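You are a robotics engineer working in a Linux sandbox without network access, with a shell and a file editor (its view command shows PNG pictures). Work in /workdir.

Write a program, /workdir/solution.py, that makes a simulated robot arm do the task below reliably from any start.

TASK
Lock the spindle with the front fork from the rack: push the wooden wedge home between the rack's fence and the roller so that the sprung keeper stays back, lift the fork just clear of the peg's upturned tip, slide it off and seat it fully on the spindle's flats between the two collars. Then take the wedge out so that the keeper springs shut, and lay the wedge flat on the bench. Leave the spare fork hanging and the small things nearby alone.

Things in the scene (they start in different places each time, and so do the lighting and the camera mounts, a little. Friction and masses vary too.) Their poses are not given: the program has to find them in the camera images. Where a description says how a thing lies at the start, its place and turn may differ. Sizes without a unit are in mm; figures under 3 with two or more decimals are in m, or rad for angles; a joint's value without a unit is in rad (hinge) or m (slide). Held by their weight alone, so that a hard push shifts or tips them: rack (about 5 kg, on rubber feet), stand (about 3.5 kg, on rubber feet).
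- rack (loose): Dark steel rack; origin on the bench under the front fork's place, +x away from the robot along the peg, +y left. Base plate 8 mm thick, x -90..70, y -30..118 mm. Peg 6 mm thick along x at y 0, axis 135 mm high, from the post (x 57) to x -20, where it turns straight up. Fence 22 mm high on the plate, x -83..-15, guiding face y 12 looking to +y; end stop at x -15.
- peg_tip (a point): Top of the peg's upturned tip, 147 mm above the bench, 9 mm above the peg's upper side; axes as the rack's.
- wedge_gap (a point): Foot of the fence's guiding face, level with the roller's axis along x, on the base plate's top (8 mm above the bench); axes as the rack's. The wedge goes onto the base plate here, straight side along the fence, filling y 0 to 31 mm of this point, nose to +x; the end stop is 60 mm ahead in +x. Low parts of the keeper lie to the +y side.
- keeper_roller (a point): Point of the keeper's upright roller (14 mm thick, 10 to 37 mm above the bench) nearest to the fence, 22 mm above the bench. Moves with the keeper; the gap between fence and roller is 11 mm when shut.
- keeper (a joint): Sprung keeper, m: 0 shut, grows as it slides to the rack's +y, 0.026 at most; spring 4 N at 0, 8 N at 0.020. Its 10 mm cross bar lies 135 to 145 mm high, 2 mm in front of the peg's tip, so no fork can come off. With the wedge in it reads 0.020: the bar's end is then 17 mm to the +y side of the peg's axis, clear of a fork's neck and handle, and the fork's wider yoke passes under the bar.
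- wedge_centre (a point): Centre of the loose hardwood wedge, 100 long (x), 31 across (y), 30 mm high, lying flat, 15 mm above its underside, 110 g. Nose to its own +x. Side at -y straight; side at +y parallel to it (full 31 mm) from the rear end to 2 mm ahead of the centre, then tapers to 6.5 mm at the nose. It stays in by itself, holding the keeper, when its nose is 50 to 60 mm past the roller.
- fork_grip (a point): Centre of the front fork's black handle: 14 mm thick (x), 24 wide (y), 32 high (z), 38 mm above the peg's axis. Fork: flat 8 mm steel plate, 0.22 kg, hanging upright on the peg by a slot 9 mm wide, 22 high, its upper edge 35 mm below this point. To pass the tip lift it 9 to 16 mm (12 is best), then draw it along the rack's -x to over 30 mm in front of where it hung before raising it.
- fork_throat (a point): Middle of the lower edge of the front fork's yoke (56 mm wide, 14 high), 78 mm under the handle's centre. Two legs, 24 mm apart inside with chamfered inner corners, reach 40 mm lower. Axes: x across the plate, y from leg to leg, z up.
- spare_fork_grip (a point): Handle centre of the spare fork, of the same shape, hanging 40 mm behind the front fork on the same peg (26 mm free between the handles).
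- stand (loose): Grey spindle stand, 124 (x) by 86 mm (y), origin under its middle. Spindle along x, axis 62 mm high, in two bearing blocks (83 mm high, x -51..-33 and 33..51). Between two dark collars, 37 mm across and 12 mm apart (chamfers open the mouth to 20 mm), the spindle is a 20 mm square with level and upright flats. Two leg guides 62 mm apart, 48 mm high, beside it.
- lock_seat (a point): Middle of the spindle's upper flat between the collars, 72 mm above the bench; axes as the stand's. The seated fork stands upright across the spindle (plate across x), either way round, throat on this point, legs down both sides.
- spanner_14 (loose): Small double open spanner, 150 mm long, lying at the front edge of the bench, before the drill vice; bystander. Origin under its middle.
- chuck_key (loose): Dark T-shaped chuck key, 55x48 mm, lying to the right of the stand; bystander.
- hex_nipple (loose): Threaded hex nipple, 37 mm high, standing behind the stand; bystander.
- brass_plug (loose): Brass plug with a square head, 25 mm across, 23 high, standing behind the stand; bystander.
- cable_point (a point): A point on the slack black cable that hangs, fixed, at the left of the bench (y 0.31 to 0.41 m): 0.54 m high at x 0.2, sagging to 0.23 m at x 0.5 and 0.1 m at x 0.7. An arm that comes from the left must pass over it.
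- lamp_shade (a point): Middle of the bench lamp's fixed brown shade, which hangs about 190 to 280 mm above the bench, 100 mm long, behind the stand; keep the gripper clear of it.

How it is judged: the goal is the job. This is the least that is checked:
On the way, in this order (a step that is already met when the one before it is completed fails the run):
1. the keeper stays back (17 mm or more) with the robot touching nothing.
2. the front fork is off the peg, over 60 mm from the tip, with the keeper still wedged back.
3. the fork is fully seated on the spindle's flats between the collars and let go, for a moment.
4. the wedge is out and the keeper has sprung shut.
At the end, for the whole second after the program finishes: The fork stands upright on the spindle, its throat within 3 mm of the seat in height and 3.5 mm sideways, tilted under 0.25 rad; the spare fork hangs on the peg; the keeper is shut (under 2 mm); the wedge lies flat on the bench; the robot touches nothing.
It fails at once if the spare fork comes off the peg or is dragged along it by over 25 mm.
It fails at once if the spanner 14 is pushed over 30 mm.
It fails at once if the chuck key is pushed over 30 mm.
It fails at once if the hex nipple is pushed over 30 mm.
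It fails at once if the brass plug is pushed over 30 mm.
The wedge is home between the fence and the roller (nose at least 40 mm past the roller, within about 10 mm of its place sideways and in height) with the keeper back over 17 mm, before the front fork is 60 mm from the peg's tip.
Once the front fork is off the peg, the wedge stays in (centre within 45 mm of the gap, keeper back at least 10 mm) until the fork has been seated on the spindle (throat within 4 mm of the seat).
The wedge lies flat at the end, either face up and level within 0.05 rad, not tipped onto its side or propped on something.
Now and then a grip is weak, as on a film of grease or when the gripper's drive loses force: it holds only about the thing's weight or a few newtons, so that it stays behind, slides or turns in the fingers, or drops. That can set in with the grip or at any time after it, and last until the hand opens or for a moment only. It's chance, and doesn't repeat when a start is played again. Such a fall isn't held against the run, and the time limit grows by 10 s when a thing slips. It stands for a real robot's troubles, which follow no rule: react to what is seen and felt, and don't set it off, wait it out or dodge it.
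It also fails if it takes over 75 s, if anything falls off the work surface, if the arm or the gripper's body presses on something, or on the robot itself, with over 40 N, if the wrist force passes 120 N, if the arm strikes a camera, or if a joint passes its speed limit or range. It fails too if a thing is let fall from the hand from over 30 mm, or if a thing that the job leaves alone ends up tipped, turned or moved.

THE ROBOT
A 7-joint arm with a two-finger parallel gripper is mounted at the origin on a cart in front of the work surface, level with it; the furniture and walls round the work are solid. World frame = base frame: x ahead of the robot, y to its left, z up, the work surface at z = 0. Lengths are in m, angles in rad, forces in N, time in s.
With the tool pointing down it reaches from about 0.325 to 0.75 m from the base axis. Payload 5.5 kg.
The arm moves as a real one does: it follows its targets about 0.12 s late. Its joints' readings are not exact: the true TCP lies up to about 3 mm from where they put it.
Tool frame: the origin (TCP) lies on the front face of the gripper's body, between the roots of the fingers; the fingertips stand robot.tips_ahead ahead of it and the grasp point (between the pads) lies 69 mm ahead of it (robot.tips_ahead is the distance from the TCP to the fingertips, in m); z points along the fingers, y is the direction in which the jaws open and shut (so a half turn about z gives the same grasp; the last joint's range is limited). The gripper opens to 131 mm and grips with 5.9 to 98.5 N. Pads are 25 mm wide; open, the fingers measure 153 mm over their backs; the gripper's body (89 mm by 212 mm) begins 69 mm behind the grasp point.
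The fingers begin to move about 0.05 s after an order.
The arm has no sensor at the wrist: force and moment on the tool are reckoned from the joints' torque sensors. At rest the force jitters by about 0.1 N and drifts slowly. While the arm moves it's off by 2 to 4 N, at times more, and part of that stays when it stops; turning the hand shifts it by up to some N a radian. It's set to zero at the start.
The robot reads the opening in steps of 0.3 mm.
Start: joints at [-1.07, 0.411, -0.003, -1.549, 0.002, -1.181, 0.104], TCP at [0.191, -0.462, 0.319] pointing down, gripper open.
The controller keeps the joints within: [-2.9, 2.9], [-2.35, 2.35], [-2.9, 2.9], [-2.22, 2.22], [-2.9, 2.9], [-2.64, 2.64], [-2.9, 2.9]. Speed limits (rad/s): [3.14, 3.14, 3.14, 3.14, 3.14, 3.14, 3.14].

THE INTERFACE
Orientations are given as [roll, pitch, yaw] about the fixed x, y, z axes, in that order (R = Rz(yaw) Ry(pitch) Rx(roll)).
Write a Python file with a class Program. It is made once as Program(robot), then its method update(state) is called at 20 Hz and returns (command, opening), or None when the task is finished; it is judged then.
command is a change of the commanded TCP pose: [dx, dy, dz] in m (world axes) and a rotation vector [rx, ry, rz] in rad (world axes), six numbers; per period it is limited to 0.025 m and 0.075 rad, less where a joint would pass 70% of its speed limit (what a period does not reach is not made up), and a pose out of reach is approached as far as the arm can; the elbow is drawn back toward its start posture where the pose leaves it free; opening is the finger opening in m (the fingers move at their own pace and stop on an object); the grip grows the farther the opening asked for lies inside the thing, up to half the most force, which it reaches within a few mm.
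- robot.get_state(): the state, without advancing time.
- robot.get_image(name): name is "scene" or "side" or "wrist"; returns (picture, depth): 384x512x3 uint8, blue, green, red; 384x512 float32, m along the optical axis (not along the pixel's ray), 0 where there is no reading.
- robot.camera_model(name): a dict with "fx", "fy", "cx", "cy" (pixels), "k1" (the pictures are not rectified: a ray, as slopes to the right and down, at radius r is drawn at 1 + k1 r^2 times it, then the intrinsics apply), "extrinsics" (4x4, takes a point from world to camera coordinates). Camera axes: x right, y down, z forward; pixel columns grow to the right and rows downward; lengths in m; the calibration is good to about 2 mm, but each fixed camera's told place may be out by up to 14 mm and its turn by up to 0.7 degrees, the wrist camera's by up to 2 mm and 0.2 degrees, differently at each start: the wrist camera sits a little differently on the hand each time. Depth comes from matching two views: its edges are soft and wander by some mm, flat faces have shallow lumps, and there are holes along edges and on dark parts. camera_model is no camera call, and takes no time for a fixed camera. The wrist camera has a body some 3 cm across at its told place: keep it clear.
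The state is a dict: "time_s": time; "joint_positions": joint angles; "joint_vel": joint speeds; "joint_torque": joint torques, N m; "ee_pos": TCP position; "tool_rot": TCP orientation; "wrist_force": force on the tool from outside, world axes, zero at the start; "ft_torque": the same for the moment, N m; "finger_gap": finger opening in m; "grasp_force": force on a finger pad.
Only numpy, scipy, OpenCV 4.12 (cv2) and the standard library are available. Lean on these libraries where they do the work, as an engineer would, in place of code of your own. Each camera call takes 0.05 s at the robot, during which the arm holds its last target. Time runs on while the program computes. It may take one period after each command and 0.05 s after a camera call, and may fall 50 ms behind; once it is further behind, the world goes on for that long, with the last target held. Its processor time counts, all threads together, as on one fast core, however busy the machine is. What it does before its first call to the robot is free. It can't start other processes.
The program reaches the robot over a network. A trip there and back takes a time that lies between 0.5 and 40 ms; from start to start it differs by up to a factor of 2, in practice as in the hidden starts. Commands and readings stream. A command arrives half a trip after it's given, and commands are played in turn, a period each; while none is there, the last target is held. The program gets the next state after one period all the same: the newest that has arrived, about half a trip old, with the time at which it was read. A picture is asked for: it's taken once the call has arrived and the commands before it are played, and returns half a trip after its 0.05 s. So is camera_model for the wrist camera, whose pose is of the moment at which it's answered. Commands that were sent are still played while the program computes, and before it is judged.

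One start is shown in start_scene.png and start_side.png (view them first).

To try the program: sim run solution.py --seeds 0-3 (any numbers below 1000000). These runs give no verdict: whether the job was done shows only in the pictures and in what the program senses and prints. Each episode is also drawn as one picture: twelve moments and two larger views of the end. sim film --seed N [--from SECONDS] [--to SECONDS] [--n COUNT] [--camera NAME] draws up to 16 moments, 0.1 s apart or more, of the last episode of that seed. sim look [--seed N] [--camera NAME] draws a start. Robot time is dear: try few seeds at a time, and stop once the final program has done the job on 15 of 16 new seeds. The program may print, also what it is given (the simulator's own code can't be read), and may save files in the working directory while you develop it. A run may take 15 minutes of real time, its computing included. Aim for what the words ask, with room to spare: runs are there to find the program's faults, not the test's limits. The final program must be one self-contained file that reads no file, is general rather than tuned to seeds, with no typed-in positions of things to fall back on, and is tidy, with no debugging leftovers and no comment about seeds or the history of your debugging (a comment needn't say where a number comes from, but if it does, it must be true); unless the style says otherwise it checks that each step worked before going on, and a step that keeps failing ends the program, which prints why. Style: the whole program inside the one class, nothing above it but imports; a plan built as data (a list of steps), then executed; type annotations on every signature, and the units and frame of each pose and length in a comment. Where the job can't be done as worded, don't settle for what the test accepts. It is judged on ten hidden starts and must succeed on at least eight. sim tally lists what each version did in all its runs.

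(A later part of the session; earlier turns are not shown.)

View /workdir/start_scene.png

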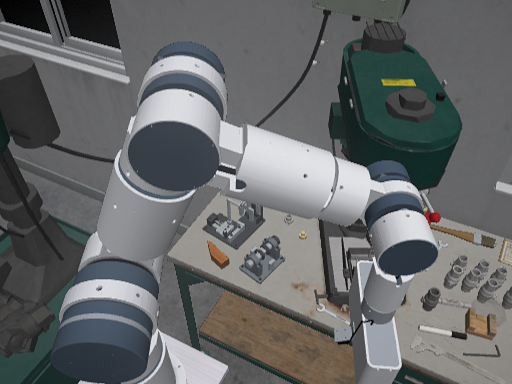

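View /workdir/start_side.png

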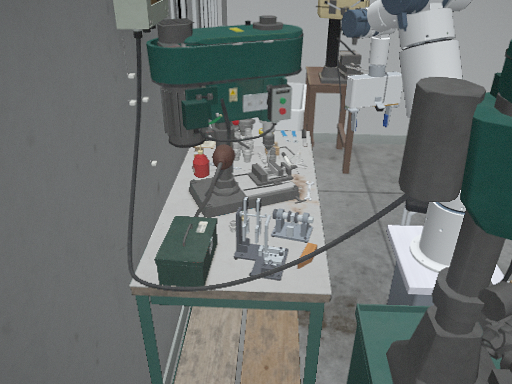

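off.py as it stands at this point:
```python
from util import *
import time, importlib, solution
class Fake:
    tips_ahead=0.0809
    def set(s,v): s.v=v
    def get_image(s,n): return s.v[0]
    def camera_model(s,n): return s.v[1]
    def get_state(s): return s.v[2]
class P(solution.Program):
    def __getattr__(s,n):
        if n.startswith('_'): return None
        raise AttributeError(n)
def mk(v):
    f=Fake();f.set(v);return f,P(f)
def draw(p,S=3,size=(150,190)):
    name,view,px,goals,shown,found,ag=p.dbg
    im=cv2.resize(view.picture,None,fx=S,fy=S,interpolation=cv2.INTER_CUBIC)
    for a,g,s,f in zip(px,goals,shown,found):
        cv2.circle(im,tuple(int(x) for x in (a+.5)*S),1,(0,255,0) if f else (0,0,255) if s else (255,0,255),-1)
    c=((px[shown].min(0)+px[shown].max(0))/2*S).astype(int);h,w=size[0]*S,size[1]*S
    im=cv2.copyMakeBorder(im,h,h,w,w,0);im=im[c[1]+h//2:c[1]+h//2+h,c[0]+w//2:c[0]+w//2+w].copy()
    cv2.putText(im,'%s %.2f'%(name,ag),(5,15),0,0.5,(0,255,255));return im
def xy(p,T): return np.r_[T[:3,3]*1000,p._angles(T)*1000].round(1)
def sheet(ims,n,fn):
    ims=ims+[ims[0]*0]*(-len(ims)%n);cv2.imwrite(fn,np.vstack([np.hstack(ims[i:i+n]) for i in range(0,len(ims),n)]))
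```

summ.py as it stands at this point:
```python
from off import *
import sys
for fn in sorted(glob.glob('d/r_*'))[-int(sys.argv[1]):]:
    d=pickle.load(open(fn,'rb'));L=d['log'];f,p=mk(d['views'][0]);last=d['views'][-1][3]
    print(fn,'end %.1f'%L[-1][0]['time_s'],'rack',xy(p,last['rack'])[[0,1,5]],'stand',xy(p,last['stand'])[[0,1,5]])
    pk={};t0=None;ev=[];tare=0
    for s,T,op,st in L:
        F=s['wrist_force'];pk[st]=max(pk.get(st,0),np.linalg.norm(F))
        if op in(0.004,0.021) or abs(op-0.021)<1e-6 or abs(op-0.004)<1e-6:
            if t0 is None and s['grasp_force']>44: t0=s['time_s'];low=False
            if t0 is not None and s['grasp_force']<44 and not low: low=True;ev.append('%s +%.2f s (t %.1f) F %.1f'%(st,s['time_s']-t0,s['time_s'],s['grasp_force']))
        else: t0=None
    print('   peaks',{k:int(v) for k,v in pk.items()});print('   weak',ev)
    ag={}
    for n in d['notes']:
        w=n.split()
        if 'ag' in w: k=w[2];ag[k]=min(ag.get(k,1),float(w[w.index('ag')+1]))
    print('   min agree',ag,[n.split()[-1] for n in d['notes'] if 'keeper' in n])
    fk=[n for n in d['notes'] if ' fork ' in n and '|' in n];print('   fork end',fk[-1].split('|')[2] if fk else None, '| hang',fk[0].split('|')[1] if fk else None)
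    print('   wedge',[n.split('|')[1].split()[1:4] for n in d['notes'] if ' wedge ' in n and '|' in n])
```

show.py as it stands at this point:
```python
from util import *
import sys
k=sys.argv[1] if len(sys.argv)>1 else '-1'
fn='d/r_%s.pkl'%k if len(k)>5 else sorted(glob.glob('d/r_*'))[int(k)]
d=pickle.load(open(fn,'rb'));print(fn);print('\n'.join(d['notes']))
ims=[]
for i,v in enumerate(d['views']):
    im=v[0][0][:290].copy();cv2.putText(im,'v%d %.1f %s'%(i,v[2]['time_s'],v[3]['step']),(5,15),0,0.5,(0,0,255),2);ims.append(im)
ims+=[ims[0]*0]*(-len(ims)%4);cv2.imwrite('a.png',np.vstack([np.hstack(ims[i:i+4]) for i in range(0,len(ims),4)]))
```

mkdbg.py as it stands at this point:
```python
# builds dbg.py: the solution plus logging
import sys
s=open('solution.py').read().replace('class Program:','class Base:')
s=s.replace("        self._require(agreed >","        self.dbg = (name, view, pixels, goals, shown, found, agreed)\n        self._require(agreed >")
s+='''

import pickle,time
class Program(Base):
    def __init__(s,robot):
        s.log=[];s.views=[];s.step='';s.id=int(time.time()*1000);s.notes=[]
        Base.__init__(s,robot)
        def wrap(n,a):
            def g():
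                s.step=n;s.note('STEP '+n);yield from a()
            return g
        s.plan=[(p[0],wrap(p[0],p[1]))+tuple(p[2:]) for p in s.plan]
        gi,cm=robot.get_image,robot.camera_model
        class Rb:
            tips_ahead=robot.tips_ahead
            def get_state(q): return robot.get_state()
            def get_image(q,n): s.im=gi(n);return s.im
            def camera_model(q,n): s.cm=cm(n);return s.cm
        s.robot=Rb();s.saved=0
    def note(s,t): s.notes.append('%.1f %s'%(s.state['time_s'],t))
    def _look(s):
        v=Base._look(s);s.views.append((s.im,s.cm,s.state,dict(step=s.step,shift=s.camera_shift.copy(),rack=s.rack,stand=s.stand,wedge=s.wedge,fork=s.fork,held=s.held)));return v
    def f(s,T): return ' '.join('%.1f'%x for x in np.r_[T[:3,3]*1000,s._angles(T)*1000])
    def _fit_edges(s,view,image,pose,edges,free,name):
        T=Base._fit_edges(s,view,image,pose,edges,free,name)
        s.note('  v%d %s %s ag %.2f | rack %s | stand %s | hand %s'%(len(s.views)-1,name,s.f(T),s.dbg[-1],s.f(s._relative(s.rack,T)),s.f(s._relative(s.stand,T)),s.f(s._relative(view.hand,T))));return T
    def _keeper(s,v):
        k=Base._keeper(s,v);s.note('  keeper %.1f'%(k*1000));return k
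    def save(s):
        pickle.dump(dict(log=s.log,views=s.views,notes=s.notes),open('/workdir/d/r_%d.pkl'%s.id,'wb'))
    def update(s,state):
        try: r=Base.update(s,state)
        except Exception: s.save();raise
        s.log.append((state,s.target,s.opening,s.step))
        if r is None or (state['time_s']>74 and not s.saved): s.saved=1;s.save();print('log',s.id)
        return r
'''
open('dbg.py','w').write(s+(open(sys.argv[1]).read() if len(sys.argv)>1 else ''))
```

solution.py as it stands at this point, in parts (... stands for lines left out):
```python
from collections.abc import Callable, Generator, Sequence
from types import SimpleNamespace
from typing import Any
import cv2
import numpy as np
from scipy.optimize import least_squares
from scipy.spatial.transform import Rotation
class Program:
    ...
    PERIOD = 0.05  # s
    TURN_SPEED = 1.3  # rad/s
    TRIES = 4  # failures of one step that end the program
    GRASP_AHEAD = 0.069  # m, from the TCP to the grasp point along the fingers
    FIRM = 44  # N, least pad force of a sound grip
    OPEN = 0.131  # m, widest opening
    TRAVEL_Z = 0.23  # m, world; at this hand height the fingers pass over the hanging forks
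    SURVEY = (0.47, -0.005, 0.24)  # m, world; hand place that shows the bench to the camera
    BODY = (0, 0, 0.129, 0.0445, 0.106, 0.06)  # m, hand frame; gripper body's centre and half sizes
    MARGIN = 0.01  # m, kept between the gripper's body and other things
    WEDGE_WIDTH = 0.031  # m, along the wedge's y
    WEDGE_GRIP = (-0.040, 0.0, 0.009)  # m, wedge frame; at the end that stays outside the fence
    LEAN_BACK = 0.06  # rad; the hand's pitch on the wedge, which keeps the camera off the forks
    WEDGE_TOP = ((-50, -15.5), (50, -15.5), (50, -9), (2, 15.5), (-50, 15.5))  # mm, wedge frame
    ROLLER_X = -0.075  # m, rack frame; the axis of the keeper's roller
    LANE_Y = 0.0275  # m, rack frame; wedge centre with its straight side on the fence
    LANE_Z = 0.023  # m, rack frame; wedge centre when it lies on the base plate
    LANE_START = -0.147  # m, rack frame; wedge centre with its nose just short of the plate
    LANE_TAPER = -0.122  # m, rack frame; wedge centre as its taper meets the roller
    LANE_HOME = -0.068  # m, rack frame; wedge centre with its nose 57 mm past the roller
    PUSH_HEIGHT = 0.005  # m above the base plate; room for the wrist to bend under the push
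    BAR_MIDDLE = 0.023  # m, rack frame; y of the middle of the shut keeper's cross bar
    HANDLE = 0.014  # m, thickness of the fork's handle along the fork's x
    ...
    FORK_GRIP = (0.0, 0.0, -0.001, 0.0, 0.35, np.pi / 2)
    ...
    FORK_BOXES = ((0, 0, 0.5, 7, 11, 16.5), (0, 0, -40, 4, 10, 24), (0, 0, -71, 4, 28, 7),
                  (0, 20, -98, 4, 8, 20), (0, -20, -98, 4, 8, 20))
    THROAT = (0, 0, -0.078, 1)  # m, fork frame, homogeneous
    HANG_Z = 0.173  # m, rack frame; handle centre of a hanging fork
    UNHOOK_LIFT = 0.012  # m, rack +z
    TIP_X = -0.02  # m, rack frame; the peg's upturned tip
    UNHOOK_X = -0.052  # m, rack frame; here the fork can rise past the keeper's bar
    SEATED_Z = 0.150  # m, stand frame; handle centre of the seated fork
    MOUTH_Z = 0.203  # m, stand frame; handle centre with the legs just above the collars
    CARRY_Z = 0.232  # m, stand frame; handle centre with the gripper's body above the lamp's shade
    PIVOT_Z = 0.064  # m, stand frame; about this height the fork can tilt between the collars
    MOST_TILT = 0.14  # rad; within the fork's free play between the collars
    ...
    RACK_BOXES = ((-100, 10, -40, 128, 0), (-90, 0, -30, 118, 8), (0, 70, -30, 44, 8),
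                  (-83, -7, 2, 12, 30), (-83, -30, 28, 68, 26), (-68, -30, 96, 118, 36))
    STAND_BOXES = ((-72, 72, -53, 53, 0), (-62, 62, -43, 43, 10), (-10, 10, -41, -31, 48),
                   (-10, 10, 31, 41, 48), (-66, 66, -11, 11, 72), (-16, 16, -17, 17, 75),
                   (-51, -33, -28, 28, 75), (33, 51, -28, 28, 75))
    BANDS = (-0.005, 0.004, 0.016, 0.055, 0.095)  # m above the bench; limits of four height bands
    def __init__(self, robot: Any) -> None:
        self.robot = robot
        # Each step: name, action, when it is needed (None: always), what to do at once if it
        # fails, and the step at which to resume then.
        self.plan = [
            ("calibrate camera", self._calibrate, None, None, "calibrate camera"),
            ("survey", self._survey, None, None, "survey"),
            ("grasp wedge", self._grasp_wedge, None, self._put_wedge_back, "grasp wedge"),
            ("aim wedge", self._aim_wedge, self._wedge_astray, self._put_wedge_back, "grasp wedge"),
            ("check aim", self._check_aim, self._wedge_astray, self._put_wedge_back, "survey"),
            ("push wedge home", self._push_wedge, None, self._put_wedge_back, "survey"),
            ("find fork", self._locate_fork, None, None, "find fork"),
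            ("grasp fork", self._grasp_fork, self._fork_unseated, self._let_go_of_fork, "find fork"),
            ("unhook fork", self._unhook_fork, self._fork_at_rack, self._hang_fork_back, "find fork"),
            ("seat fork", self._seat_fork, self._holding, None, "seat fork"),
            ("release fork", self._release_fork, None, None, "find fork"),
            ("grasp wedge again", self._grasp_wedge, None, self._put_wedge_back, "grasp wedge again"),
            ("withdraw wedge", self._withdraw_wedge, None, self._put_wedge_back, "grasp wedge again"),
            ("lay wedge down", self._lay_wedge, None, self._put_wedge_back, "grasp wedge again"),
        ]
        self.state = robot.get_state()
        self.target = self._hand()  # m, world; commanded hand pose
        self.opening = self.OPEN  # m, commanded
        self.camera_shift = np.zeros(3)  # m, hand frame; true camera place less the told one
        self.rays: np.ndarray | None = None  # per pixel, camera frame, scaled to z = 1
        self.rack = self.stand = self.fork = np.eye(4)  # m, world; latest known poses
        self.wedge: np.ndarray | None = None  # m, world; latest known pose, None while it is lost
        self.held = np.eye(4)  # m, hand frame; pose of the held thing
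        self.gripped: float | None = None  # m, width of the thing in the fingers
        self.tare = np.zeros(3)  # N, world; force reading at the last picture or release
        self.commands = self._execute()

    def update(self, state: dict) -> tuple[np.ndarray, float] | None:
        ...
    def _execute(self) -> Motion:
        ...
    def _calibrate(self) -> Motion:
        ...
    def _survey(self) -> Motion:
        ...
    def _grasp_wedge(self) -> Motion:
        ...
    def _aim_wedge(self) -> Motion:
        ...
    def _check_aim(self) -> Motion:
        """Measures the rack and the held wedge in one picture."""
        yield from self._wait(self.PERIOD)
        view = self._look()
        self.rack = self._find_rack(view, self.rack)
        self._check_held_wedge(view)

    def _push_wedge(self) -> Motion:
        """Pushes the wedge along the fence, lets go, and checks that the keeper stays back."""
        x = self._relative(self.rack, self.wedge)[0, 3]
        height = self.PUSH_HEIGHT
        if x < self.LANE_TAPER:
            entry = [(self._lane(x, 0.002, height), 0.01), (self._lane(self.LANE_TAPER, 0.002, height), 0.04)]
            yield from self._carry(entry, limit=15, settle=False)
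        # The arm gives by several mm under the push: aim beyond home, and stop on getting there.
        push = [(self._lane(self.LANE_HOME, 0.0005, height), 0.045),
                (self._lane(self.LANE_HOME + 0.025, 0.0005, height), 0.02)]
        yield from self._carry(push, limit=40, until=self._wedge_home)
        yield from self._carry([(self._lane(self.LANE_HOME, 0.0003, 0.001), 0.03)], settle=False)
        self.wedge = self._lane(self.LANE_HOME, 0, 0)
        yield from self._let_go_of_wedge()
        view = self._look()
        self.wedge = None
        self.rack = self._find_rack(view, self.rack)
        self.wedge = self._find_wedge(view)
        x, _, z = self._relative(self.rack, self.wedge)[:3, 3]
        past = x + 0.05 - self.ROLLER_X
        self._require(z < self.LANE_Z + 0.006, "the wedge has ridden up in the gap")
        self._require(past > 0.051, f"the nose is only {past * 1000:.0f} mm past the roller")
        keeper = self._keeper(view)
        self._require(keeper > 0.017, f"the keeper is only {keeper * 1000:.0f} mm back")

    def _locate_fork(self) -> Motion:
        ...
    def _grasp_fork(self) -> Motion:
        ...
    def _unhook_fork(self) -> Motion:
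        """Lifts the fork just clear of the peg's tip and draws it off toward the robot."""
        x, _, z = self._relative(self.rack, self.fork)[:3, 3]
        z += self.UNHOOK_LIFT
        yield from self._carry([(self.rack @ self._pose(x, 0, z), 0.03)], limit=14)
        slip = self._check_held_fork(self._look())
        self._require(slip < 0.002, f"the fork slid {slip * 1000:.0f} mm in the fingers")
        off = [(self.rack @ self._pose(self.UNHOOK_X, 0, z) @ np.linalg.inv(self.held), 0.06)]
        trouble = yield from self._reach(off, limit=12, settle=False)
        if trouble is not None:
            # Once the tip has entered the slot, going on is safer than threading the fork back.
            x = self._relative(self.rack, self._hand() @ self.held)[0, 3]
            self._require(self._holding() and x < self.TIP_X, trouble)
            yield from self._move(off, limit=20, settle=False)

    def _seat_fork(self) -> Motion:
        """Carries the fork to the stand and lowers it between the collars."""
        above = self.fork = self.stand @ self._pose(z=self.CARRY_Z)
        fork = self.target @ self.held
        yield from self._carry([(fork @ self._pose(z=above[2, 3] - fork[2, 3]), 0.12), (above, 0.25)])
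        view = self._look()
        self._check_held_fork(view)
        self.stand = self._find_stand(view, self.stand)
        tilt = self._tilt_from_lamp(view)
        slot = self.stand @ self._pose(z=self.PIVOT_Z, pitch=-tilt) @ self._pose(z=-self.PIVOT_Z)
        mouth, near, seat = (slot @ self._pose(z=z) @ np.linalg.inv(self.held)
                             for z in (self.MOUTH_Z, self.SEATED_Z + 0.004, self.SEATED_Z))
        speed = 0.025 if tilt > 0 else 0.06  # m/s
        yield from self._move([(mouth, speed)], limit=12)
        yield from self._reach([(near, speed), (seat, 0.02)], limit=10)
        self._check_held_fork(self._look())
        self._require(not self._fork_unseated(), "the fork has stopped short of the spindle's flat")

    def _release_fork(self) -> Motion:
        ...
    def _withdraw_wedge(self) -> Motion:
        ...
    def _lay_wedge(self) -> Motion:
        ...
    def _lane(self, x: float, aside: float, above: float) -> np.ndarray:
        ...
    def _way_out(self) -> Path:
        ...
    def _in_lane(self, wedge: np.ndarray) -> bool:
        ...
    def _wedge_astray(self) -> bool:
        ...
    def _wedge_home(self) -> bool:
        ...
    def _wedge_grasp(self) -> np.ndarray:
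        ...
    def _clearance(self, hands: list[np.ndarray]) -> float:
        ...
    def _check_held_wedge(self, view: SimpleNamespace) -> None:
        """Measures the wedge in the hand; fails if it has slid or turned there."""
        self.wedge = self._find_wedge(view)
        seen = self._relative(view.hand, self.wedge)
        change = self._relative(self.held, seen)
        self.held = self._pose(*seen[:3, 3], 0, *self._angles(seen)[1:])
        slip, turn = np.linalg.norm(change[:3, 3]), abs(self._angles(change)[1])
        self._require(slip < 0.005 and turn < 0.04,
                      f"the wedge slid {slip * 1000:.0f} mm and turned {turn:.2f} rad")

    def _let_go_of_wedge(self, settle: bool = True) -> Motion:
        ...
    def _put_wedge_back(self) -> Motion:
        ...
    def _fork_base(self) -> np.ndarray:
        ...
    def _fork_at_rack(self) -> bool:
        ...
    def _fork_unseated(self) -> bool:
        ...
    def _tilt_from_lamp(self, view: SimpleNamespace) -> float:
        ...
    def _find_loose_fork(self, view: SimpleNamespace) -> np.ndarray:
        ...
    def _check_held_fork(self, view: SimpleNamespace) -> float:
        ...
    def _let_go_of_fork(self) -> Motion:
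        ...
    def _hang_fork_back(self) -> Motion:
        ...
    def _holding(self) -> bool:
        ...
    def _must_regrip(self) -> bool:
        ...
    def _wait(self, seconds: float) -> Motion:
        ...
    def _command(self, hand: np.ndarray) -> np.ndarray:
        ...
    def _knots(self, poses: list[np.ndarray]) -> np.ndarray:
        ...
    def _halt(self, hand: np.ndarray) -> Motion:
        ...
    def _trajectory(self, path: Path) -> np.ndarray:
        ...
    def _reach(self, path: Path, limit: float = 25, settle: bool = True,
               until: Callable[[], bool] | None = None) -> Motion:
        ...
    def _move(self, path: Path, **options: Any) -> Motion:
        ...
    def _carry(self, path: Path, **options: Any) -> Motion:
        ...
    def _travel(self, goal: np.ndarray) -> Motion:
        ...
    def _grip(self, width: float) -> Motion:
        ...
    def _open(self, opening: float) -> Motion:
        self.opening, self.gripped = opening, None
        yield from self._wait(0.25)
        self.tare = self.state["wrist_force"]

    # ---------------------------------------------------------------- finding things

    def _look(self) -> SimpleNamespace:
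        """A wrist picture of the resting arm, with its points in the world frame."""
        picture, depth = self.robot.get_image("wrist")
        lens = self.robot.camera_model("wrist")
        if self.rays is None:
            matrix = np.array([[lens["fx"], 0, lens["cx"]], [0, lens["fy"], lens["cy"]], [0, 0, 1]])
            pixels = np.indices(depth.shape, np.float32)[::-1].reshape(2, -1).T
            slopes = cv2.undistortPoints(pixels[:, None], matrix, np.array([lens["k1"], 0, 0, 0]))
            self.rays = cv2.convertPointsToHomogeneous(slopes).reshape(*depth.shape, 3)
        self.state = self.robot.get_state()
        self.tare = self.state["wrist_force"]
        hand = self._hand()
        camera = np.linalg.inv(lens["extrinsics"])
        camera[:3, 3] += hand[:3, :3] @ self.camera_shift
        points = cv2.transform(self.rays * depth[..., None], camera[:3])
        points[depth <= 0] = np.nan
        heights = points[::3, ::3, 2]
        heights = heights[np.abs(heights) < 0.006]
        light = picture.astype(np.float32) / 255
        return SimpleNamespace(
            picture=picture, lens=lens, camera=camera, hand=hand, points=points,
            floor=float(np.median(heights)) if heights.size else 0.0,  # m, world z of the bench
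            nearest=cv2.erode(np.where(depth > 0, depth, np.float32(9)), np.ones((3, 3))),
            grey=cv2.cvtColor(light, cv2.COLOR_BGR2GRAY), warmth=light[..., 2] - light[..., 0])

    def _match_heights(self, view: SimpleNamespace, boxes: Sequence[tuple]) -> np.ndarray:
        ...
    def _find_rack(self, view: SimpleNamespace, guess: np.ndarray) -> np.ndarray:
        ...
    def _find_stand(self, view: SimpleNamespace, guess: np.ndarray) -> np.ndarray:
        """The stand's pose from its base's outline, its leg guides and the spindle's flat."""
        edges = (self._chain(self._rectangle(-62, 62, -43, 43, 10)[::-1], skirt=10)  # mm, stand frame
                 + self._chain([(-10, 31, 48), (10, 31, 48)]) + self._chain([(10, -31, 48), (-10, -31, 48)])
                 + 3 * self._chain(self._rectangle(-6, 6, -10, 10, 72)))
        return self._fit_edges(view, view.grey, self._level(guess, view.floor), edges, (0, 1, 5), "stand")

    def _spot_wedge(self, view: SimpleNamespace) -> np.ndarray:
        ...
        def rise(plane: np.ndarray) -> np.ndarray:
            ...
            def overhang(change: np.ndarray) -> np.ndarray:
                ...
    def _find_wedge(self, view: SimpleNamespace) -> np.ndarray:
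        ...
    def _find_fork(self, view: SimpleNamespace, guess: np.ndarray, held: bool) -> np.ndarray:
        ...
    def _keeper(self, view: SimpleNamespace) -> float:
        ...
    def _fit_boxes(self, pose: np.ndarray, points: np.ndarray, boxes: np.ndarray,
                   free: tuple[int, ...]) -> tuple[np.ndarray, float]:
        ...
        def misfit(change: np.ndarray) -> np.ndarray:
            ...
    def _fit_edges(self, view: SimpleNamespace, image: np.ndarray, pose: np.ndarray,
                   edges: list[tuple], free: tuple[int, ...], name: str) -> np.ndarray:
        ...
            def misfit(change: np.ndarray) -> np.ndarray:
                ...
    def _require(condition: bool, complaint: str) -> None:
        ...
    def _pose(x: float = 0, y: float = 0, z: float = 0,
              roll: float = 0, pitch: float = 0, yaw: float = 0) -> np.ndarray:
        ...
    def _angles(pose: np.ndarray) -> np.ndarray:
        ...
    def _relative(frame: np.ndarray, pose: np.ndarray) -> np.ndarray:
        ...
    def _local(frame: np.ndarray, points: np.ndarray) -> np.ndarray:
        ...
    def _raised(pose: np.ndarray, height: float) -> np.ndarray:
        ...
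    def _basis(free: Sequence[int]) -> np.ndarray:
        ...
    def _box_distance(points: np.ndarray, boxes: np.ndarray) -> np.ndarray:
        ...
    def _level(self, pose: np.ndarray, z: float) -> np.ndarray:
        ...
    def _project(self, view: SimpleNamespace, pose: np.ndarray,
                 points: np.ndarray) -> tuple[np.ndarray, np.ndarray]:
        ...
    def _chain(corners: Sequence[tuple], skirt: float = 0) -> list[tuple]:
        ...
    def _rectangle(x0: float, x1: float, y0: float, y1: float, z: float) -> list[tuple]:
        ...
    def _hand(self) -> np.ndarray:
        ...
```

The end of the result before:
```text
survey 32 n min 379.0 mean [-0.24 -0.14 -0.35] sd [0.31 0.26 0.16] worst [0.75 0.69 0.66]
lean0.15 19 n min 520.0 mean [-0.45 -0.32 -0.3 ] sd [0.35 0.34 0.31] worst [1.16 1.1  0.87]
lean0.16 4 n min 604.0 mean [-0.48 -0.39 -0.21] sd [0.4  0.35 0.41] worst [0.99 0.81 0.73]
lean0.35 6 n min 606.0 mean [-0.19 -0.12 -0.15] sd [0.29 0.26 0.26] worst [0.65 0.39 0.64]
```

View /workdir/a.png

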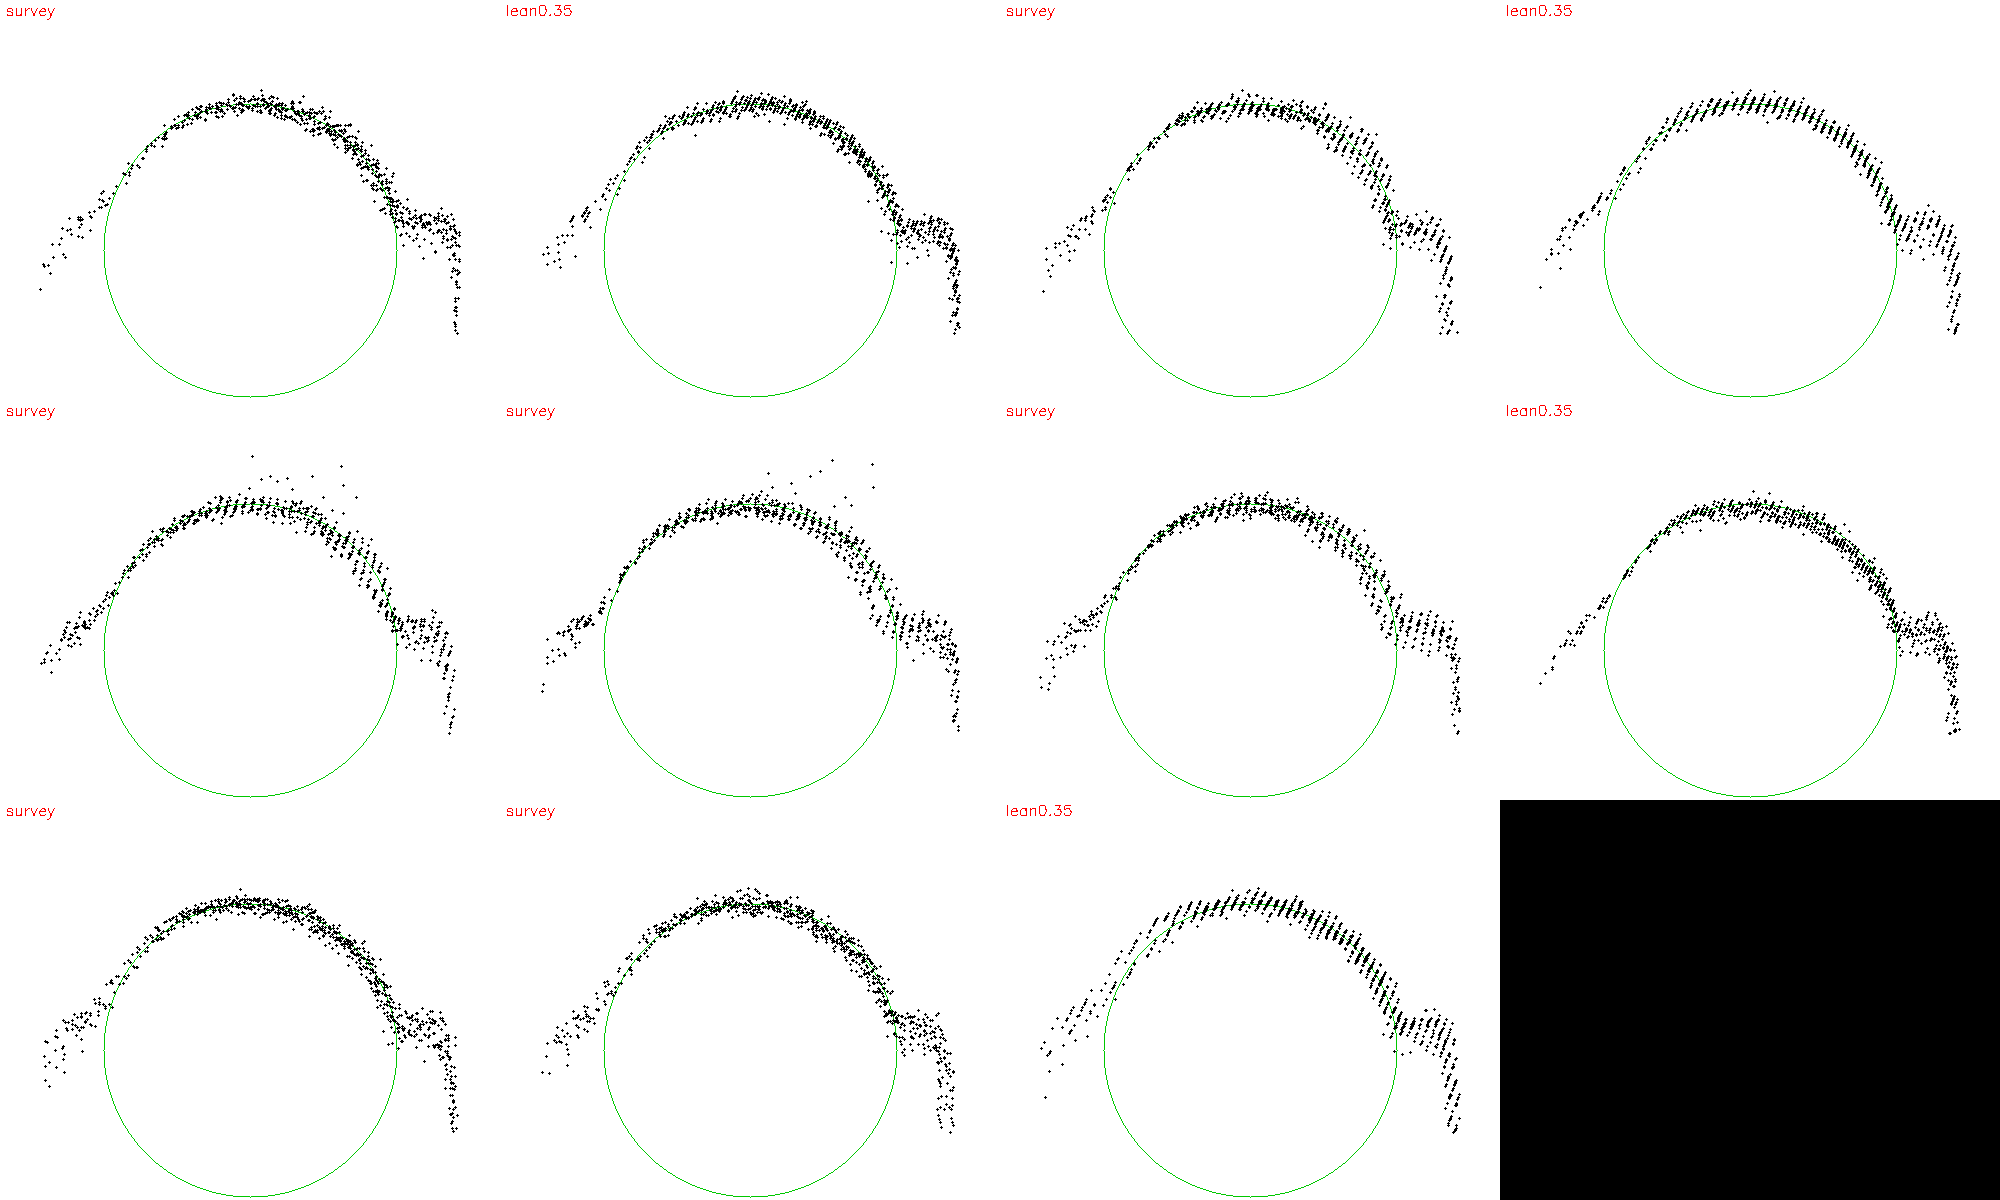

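```bash
cd /workdir && cp solution.py sol_v23.py && python3 - <<'EOF'
s=open('solution.py').read()
def rep(a,b,n=1):
    global s
    assert s.count(a)==n,(a,s.count(a))
    s=s.replace(a,b)
rep('''        """The stand's pose from its base's outline, its leg guides and the spindle's flat."""
''','''        """The stand's pose from its base's outline, its leg guides, the spindle's flat and its blocks."""
''')
rep('''        return self._fit_edges(view, view.grey, self._level(guess, view.floor), edges, (0, 1, 5), "stand")
''','''        pose = self._fit_edges(view, view.grey, self._level(guess, view.floor), edges, (0, 1, 5), "stand")
        # Light on the base's side can shift its outline in y, so y comes from the blocks' round tops.
        x, y, z = self._local(pose, view.points.reshape(-1, 3)).T
        tops = (np.abs(np.abs(x) - 0.042) < 0.005) & (np.abs(y) < 0.03) & (z > 0.068) & (z < 0.09)
        self._require(tops.sum() > 100, "the stand's bearing blocks are not in view")

        def misfit(axis: np.ndarray) -> np.ndarray:
            return np.hypot(1000 * y[tops] - axis[0], 1000 * z[tops] - axis[1]) - 21  # mm

        axis = least_squares(misfit, (0, 62), loss="cauchy").x  # mm, stand frame; the spindle's y and z
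        return pose @ self._pose(y=axis[0] / 1000)
''')
rep('''        self.held = self._pose(*seen[:3, 3], 0, *self._angles(seen)[1:])
''','''        self.held = seen
''')
rep('''        self.rack = self._find_rack(view, self.rack)
        self._check_held_wedge(view)
''','''        self.rack = self._find_rack(view, self.rack)
        self._check_held_wedge(view)
        self._require(abs(self._angles(self.held)[0]) < 0.05, "the wedge is not square between the pads")
''')
rep('''        self._check_held_fork(self._look())
        self._require(not self._fork_unseated(), "the fork has stopped''','''        self._check_held_fork(self._look(touching=True))
        self._require(not self._fork_unseated(), "the fork has stopped''')
rep('''    def _look(self) -> SimpleNamespace:
        """A wrist picture of the resting arm, with its points in the world frame."""
''','''    def _look(self, touching: bool = False) -> SimpleNamespace:
        """A wrist picture of the resting arm, with its points in the world frame.

        The force reading is zeroed too, unless the hand may be touching something.
        """
''')
rep('''        self.tare = self.state["wrist_force"]
        hand = self._hand()
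''','''        if not touching:
            self.tare = self.state["wrist_force"]
        hand = self._hand()
''')
rep("# N, world; force reading at the last picture or release","# N, world; the force reading that counts as zero")
open('solution.py','w').write(s)
t=open('mkdbg.py').read().replace("def _look(s):\n        v=Base._look(s);","def _look(s,**k):\n        v=Base._look(s,**k);");open('mkdbg.py','w').write(t)
EOF
awk 'length>110{print FILENAME": "FNR": "length}' solution.py
cat > st2.py <<'EOF'
from off import *
rng=np.random.default_rng(0);out=[]
for fn in sorted(glob.glob('d/r_*'))[2:]:
    d=pickle.load(open(fn,'rb'));V=d['views'];f,p=mk(V[0])
    for n in d['notes']:
        w=n.split()
        if len(w)>3 and w[2]=='stand' and w[1][0]=='v':
            X=V[int(w[1][1:])];f.set(X);p.camera_shift=V[-1][3]['shift'];v=p._look();T=p._pose(*np.array(w[3:9],float)/1000)
            for k in range(12):
                try: out.append(xy(p,p._relative(T,p._find_stand(v,T@p._pose(*rng.uniform(-1,1,6)*[.003,.003,0,0,0,.012]))))[[0,1,5]])
                except RuntimeError as e: print(fn,w[1],e)
out=np.array(out);print(len(out),'worst x y yaw',abs(out).max(0),'sd',out.std(0))
EOF
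python3 st2.py
python3 mkdbg.py; cat >> dbg.py <<'EOF'

class Dbg(Program): pass
class Program(Dbg):
    n=0
    def _find_stand(s,v,g):
        T=Dbg._find_stand(s,v,g)
        if s.step=='seat fork':
            s.n+=1
            if s.n==1: print('FAULT: stand told 6 mm off');return T@s._pose(y=-0.006)
        return T
EOF
cp dbg.py fg.py; sim run fg.py --seeds 600; python3 summ.py 1;  python3 show.py -1 | cut -c1-200 | grep -v '^.*finger' | head -60
```

```text
732 worst x y yaw [ 0.6  1.1 13.4] sd [0.0724 0.3103 1.5609]
seed 600: ran (63.78 s, 1.89 s of it while the program computed)
  peaks (forces smoothed over 0.04 s; joint_speed as a share of its limit): {'wrist_N': 32.6, 'joint_speed': 0.47}
  printed:
    11.8 s: 'check aim' failed: the wedge is not square between the pads
    21.2 s: 'push wedge home' failed: the hand met over 15 N of resistance
    FAULT: stand told 6 mm off
    46.5 s: 'seat fork' failed: the fork has stopped short of the spindle's flat
    Done after 62.4 s.
    log 1799226663533
seed 600 drawn, picture: /workdir/pics/film_94_600.png
1 run
d/r_1799226663533.pkl end 62.4 rack [595.8  44.8  82.5] stand [ 482.1 -130.5 -182.2]
   peaks {'calibrate camera': 3, 'survey': 5, 'grasp wedge': 7, 'aim wedge': 11, 'check aim': 19, 'push wedge home': 18, 'find fork': 6, 'grasp fork': 4, 'unhook fork': 6, 'seat fork': 35, 'release fork': 10, 'grasp wedge again': 5, 'withdraw wedge': 14, 'lay wedge down': 17}
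   weak []
   min agree {'finger': 0.81, 'rack': 0.74, 'stand': 0.65, 'wedge': 0.64, 'fork': 0.55} ['19.3', '-1.7']
   fork end  stand -1.3 -0.4 151.0 12.7 3.4 0.1  | hang  rack 1.0 -0.1 173.9 16.1 -8.1 -0.1 
   wedge [['-143.9', '96.9', '15.4'], ['-144.8', '34.8', '27.1'], ['-147.7', '36.1', '14.9'], ['-145.9', '30.5', '27.7'], ['-133.8', '22.6', '20.1'], ['-147.0', '29.5', '27.8'], ['-66.8', '27.9', '24.3'], ['-67.3', '25.6', '25.3'], ['-146.7', '26.7', '30.2']]
d/r_1799226663533.pkl
0.0 STEP calibrate camera
2.9 STEP survey
3.6   v1 rack 596.3 42.7 -0.4 0.0 0.0 79.1 ag 0.93 | rack 596.3 42.7 -0.4 0.0 0.0 79.1 | stand 596.3 42.7 -0.4 0.0 0.0 79.1 | hand 126.2 47.6 -240.5 -0.2 0.2 79.3
3.6   v1 stand 482.0 -129.9 -0.4 0.0 0.0 -189.7 ag 0.89 | rack -127.6 -163.0 0.0 0.0 0.0 -268.8 | stand 482.0 -129.9 -0.4 0.0 0.0 -189.7 | hand 11.9 -124.9 -240.5 -0.2 0.2 -189.6
3.6 STEP grasp wedge
7.0   v2 wedge 445.2 127.9 14.9 -8.1 3.4 1797.5 ag 0.97 | rack -143.9 96.9 15.4 -8.1 3.4 1718.4 | stand -84.7 246.7 15.4 -8.1 3.4 1987.2 | hand 38.5 14.2 -48.7 242.9 61.8 14.6
8.9 STEP aim wedge
11.7 STEP check aim
11.8   v3 rack 595.2 41.3 0.7 0.0 0.0 84.2 ag 0.76 | rack -1.2 -1.3 1.2 0.0 0.0 5.1 | stand 78.9 189.9 1.2 0.0 0.0 273.9 | hand 182.9 -31.1 -47.2 -0.4 62.2 5.0
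11.8   v3 wedge 448.0 63.7 27.9 227.9 4.8 102.7 ag 0.64 | rack -144.8 34.8 27.1 227.9 4.8 18.5 | stand -69.9 184.2 28.3 227.9 4.8 292.4 | hand 39.9 2.9 -11.1 228.7 67.0 23.5
13.6 STEP survey
15.4   v4 rack 596.6 41.7 -0.0 0.0 0.0 79.8 ag 0.92 | rack 1.4 0.3 -0.8 0.0 0.0 -4.5 | stand 80.1 190.6 0.4 0.0 0.0 269.5 | hand 126.9 46.4 -240.2 -0.1 -0.8 79.4
15.4   v4 stand 482.2 -130.7 -0.0 0.0 0.0 -190.9 ag 0.90 | rack -127.7 -162.8 0.0 0.0 0.0 -270.6 | stand 0.4 -0.3 0.4 0.0 0.0 -1.2 | hand 12.5 -125.9 -240.2 0.1 -0.8 -191.3
15.4 STEP grasp wedge
17.6   v5 wedge 446.5 65.9 14.9 -6.7 -6.8 109.4 ag 1.00 | rack -147.7 36.1 14.9 -6.7 -6.8 29.6 | stand -72.4 186.9 14.9 -6.7 -6.8 300.3 | hand 33.6 1.9 -50.5 -7.2 54.3 0.4
18.9 STEP aim wedge
19.9 STEP check aim
20.0   v6 rack 595.0 41.9 0.4 0.0 0.0 82.8 ag 0.76 | rack -1.5 0.3 0.4 0.0 0.0 3.0 | stand 78.0 191.5 0.4 0.0 0.0 273.6 | hand 183.3 -30.2 -46.7 -0.3 53.3 1.5
20.0   v6 wedge 447.1 60.2 28.1 3.5 0.6 83.0 ag 1.00 | rack -145.9 30.5 27.7 3.5 0.6 0.3 | stand -70.7 181.5 28.1 3.5 0.6 273.9 | hand 39.1 0.0 -11.2 3.2 53.9 1.7
20.0 STEP push wedge home
22.9 STEP survey
24.8   v7 rack 596.0 42.1 -0.4 0.0 0.0 79.4 ag 0.92 | rack 0.9 0.1 -0.7 0.0 0.0 -3.3 | stand 78.9 191.8 -0.3 0.0 0.0 270.3 | hand 127.4 47.2 -238.2 0.2 -4.5 79.2
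24.8   v7 stand 481.7 -130.4 -0.4 0.0 0.0 -192.3 ag 0.94 | rack -127.6 -162.9 0.0 0.0 0.0 -271.7 | stand -0.6 0.8 -0.3 0.0 0.0 -1.4 | hand 13.1 -125.3 -238.8 1.4 -4.3 -192.5
24.8 STEP grasp wedge
27.3   v8 wedge 460.7 54.0 19.7 -4.5 -94.6 78.1 ag 1.00 | rack -133.8 22.6 20.1 -4.5 -94.6 -1.3 | stand -55.8 177.8 20.1 -4.5 -94.6 270.4 | hand 33.3 1.8 -49.4 -4.3 58.2 3.9
28.7 STEP aim wedge
30.0 STEP check aim
30.1   v9 rack 595.1 42.0 0.2 0.0 0.0 83.2 ag 0.74 | rack -0.9 0.0 0.6 0.0 0.0 3.8 | stand 78.3 191.7 0.6 0.0 0.0 275.5 | hand 184.5 -29.2 -47.2 0.1 57.3 4.6
30.1   v9 wedge 446.2 59.2 28.0 -5.6 -1.7 73.7 ag 1.00 | rack -147.0 29.5 27.8 -5.6 -1.7 -9.5 | stand -71.1 180.1 28.3 -5.6 -1.7 266.0 | hand 39.2 -0.4 -11.1 -6.1 55.6 -4.9
30.1 STEP push wedge home
34.9   v10 rack 595.6 42.6 0.3 0.0 0.0 80.9 ag 0.82 | rack 0.5 0.5 0.1 0.0 0.0 -2.4 | stand 78.7 192.3 0.6 0.0 0.0 273.2 | hand 110.0 -27.8 -78.1 -5.5 54.3 -7.1
34.9   v10 wedge 526.7 65.0 24.5 -2.0 -3.8 86.1 ag 1.00 | rack -66.8 27.9 24.3 -2.0 -3.8 5.2 | stand 6.8 201.2 24.9 -2.0 -3.8 278.4 | hand 44.8 0.7 -50.4 -7.2 50.6 -1.8
34.9   keeper 19.3
34.9 STEP find fork
37.9   v11 rack 595.8 44.8 -1.0 0.0 0.0 82.5 ag 0.74 | rack 0.4 2.2 -1.3 0.0 0.0 1.6 | stand 78.5 194.6 -0.6 0.0 0.0 274.8 | hand 81.7 -1.0 -215.3 351.0 -1.4 -1569.4
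37.9   v11 fork 596.8 44.8 172.9 16.1 -8.1 82.4 ag 0.96 | rack 1.0 -0.1 173.9 16.1 -8.1 -0.1 | stand 79.5 194.7 173.3 16.1 -8.1 274.7 | hand 21.8 -1.8 -52.1 367.2 -9.0 -1572.2
37.9 STEP grasp fork
40.3 STEP unhook fork
41.3   v12 fork 597.1 45.1 185.8 -5.5 0.2 82.4 ag 0.63 | rack 1.3 0.1 186.8 -5.5 0.2 -0.1 | stand 79.7 195.1 186.1 -5.5 0.2 274.7 | hand -0.4 -0.3 1.8 344.7 0.0 -1570.8
42.7 STEP seat fork
44.5   v13 fork 481.4 -130.7 231.9 0.7 0.1 -192.3 ag 0.78 | rack -128.5 -165.5 232.9 0.7 0.1 -274.8 | stand -0.3 0.4 232.2 0.7 0.1 -0.0 | hand -0.5 -0.1 1.9 344.8 0.0 -1570.8
44.5   v13 stand 481.2 -135.3 -0.2 0.0 0.0 -181.8 ag 0.69 | rack -129.0 -170.1 0.8 0.0 0.0 -264.3 | stand 0.5 -4.2 0.1 0.0 0.0 10.5 | hand 73.5 -0.9 -218.1 344.1 -3.6 -1561.0
46.5   v14 fork 481.0 -140.4 189.9 37.9 1.3 -180.3 ag 0.63 | rack -129.6 -175.1 190.9 37.9 1.3 -262.8 | stand 0.7 -3.7 190.1 37.9 1.3 1.6 | hand -1.1 -0.2 2.5 390.6 0.0 -1570.8
46.5 STEP seat fork
47.8   v15 fork 481.1 -136.2 232.1 -9.3 -0.6 -181.3 ag 0.78 | rack -129.2 -171.0 233.0 -9.3 -0.6 -263.8 | stand 0.1 0.5 232.3 -9.3 -0.6 0.5 | hand -1.1 -0.1 2.4 380.4 0.0 -1570.8
47.8   v15 stand 481.2 -135.3 -0.4 0.0 0.0 -182.2 ag 0.65 | rack -129.0 -170.1 0.6 0.0 0.0 -264.7 | stand -0.0 1.4 -0.2 0.0 0.0 -0.4 | hand 88.0 0.1 -212.3 389.7 0.9 -1571.4
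50.7   v16 fork 482.2 -130.6 150.9 6.9 0.4 -181.4 ag 0.55 | rack -127.6 -165.5 151.9 6.9 0.4 -263.9 | stand 0.2 -0.1 151.3 6.9 0.4 0.8 | hand -1.5 -0.2 2.2 387.9 0.0 -1570.8
50.7 STEP release fork
52.0   v17 fork 480.8 -130.6 150.6 12.7 3.4 -182.1 ag 0.94 | rack -129.0 -165.4 151.6 12.7 3.4 -264.6 | stand -1.3 -0.4 151.0 12.7 3.4 0.1 | hand 23.4 0.6 -59.6 394.3 1.6 -1570.2
52.0 STEP grasp wedge again
55.3   v18 wedge 526.6 64.8 24.3 -4.4 -4.1 86.6 ag 1.00 | rack -67.3 25.6 25.3 -4.4 -4.1 4.1 | stand 8.4 200.2 24.7 -4.4 -4.1 268.8 | hand 37.9 0.0 -50.1 -3.9 53.0 0.7
56.7 STEP withdraw wedge
58.6   v19 wedge 447.4 59.3 29.2 0.8 -3.2 87.5 ag 1.00 | rack -146.7 26.7 30.2 0.8 -3.2 5.0 | stand -68.5 180.4 29.6 0.8 -3.2 269.7 | hand 39.4 -0.0 -10.6 0.5 57.4 0.9
58.6 STEP lay wedge down
62.4   keeper -1.7
```

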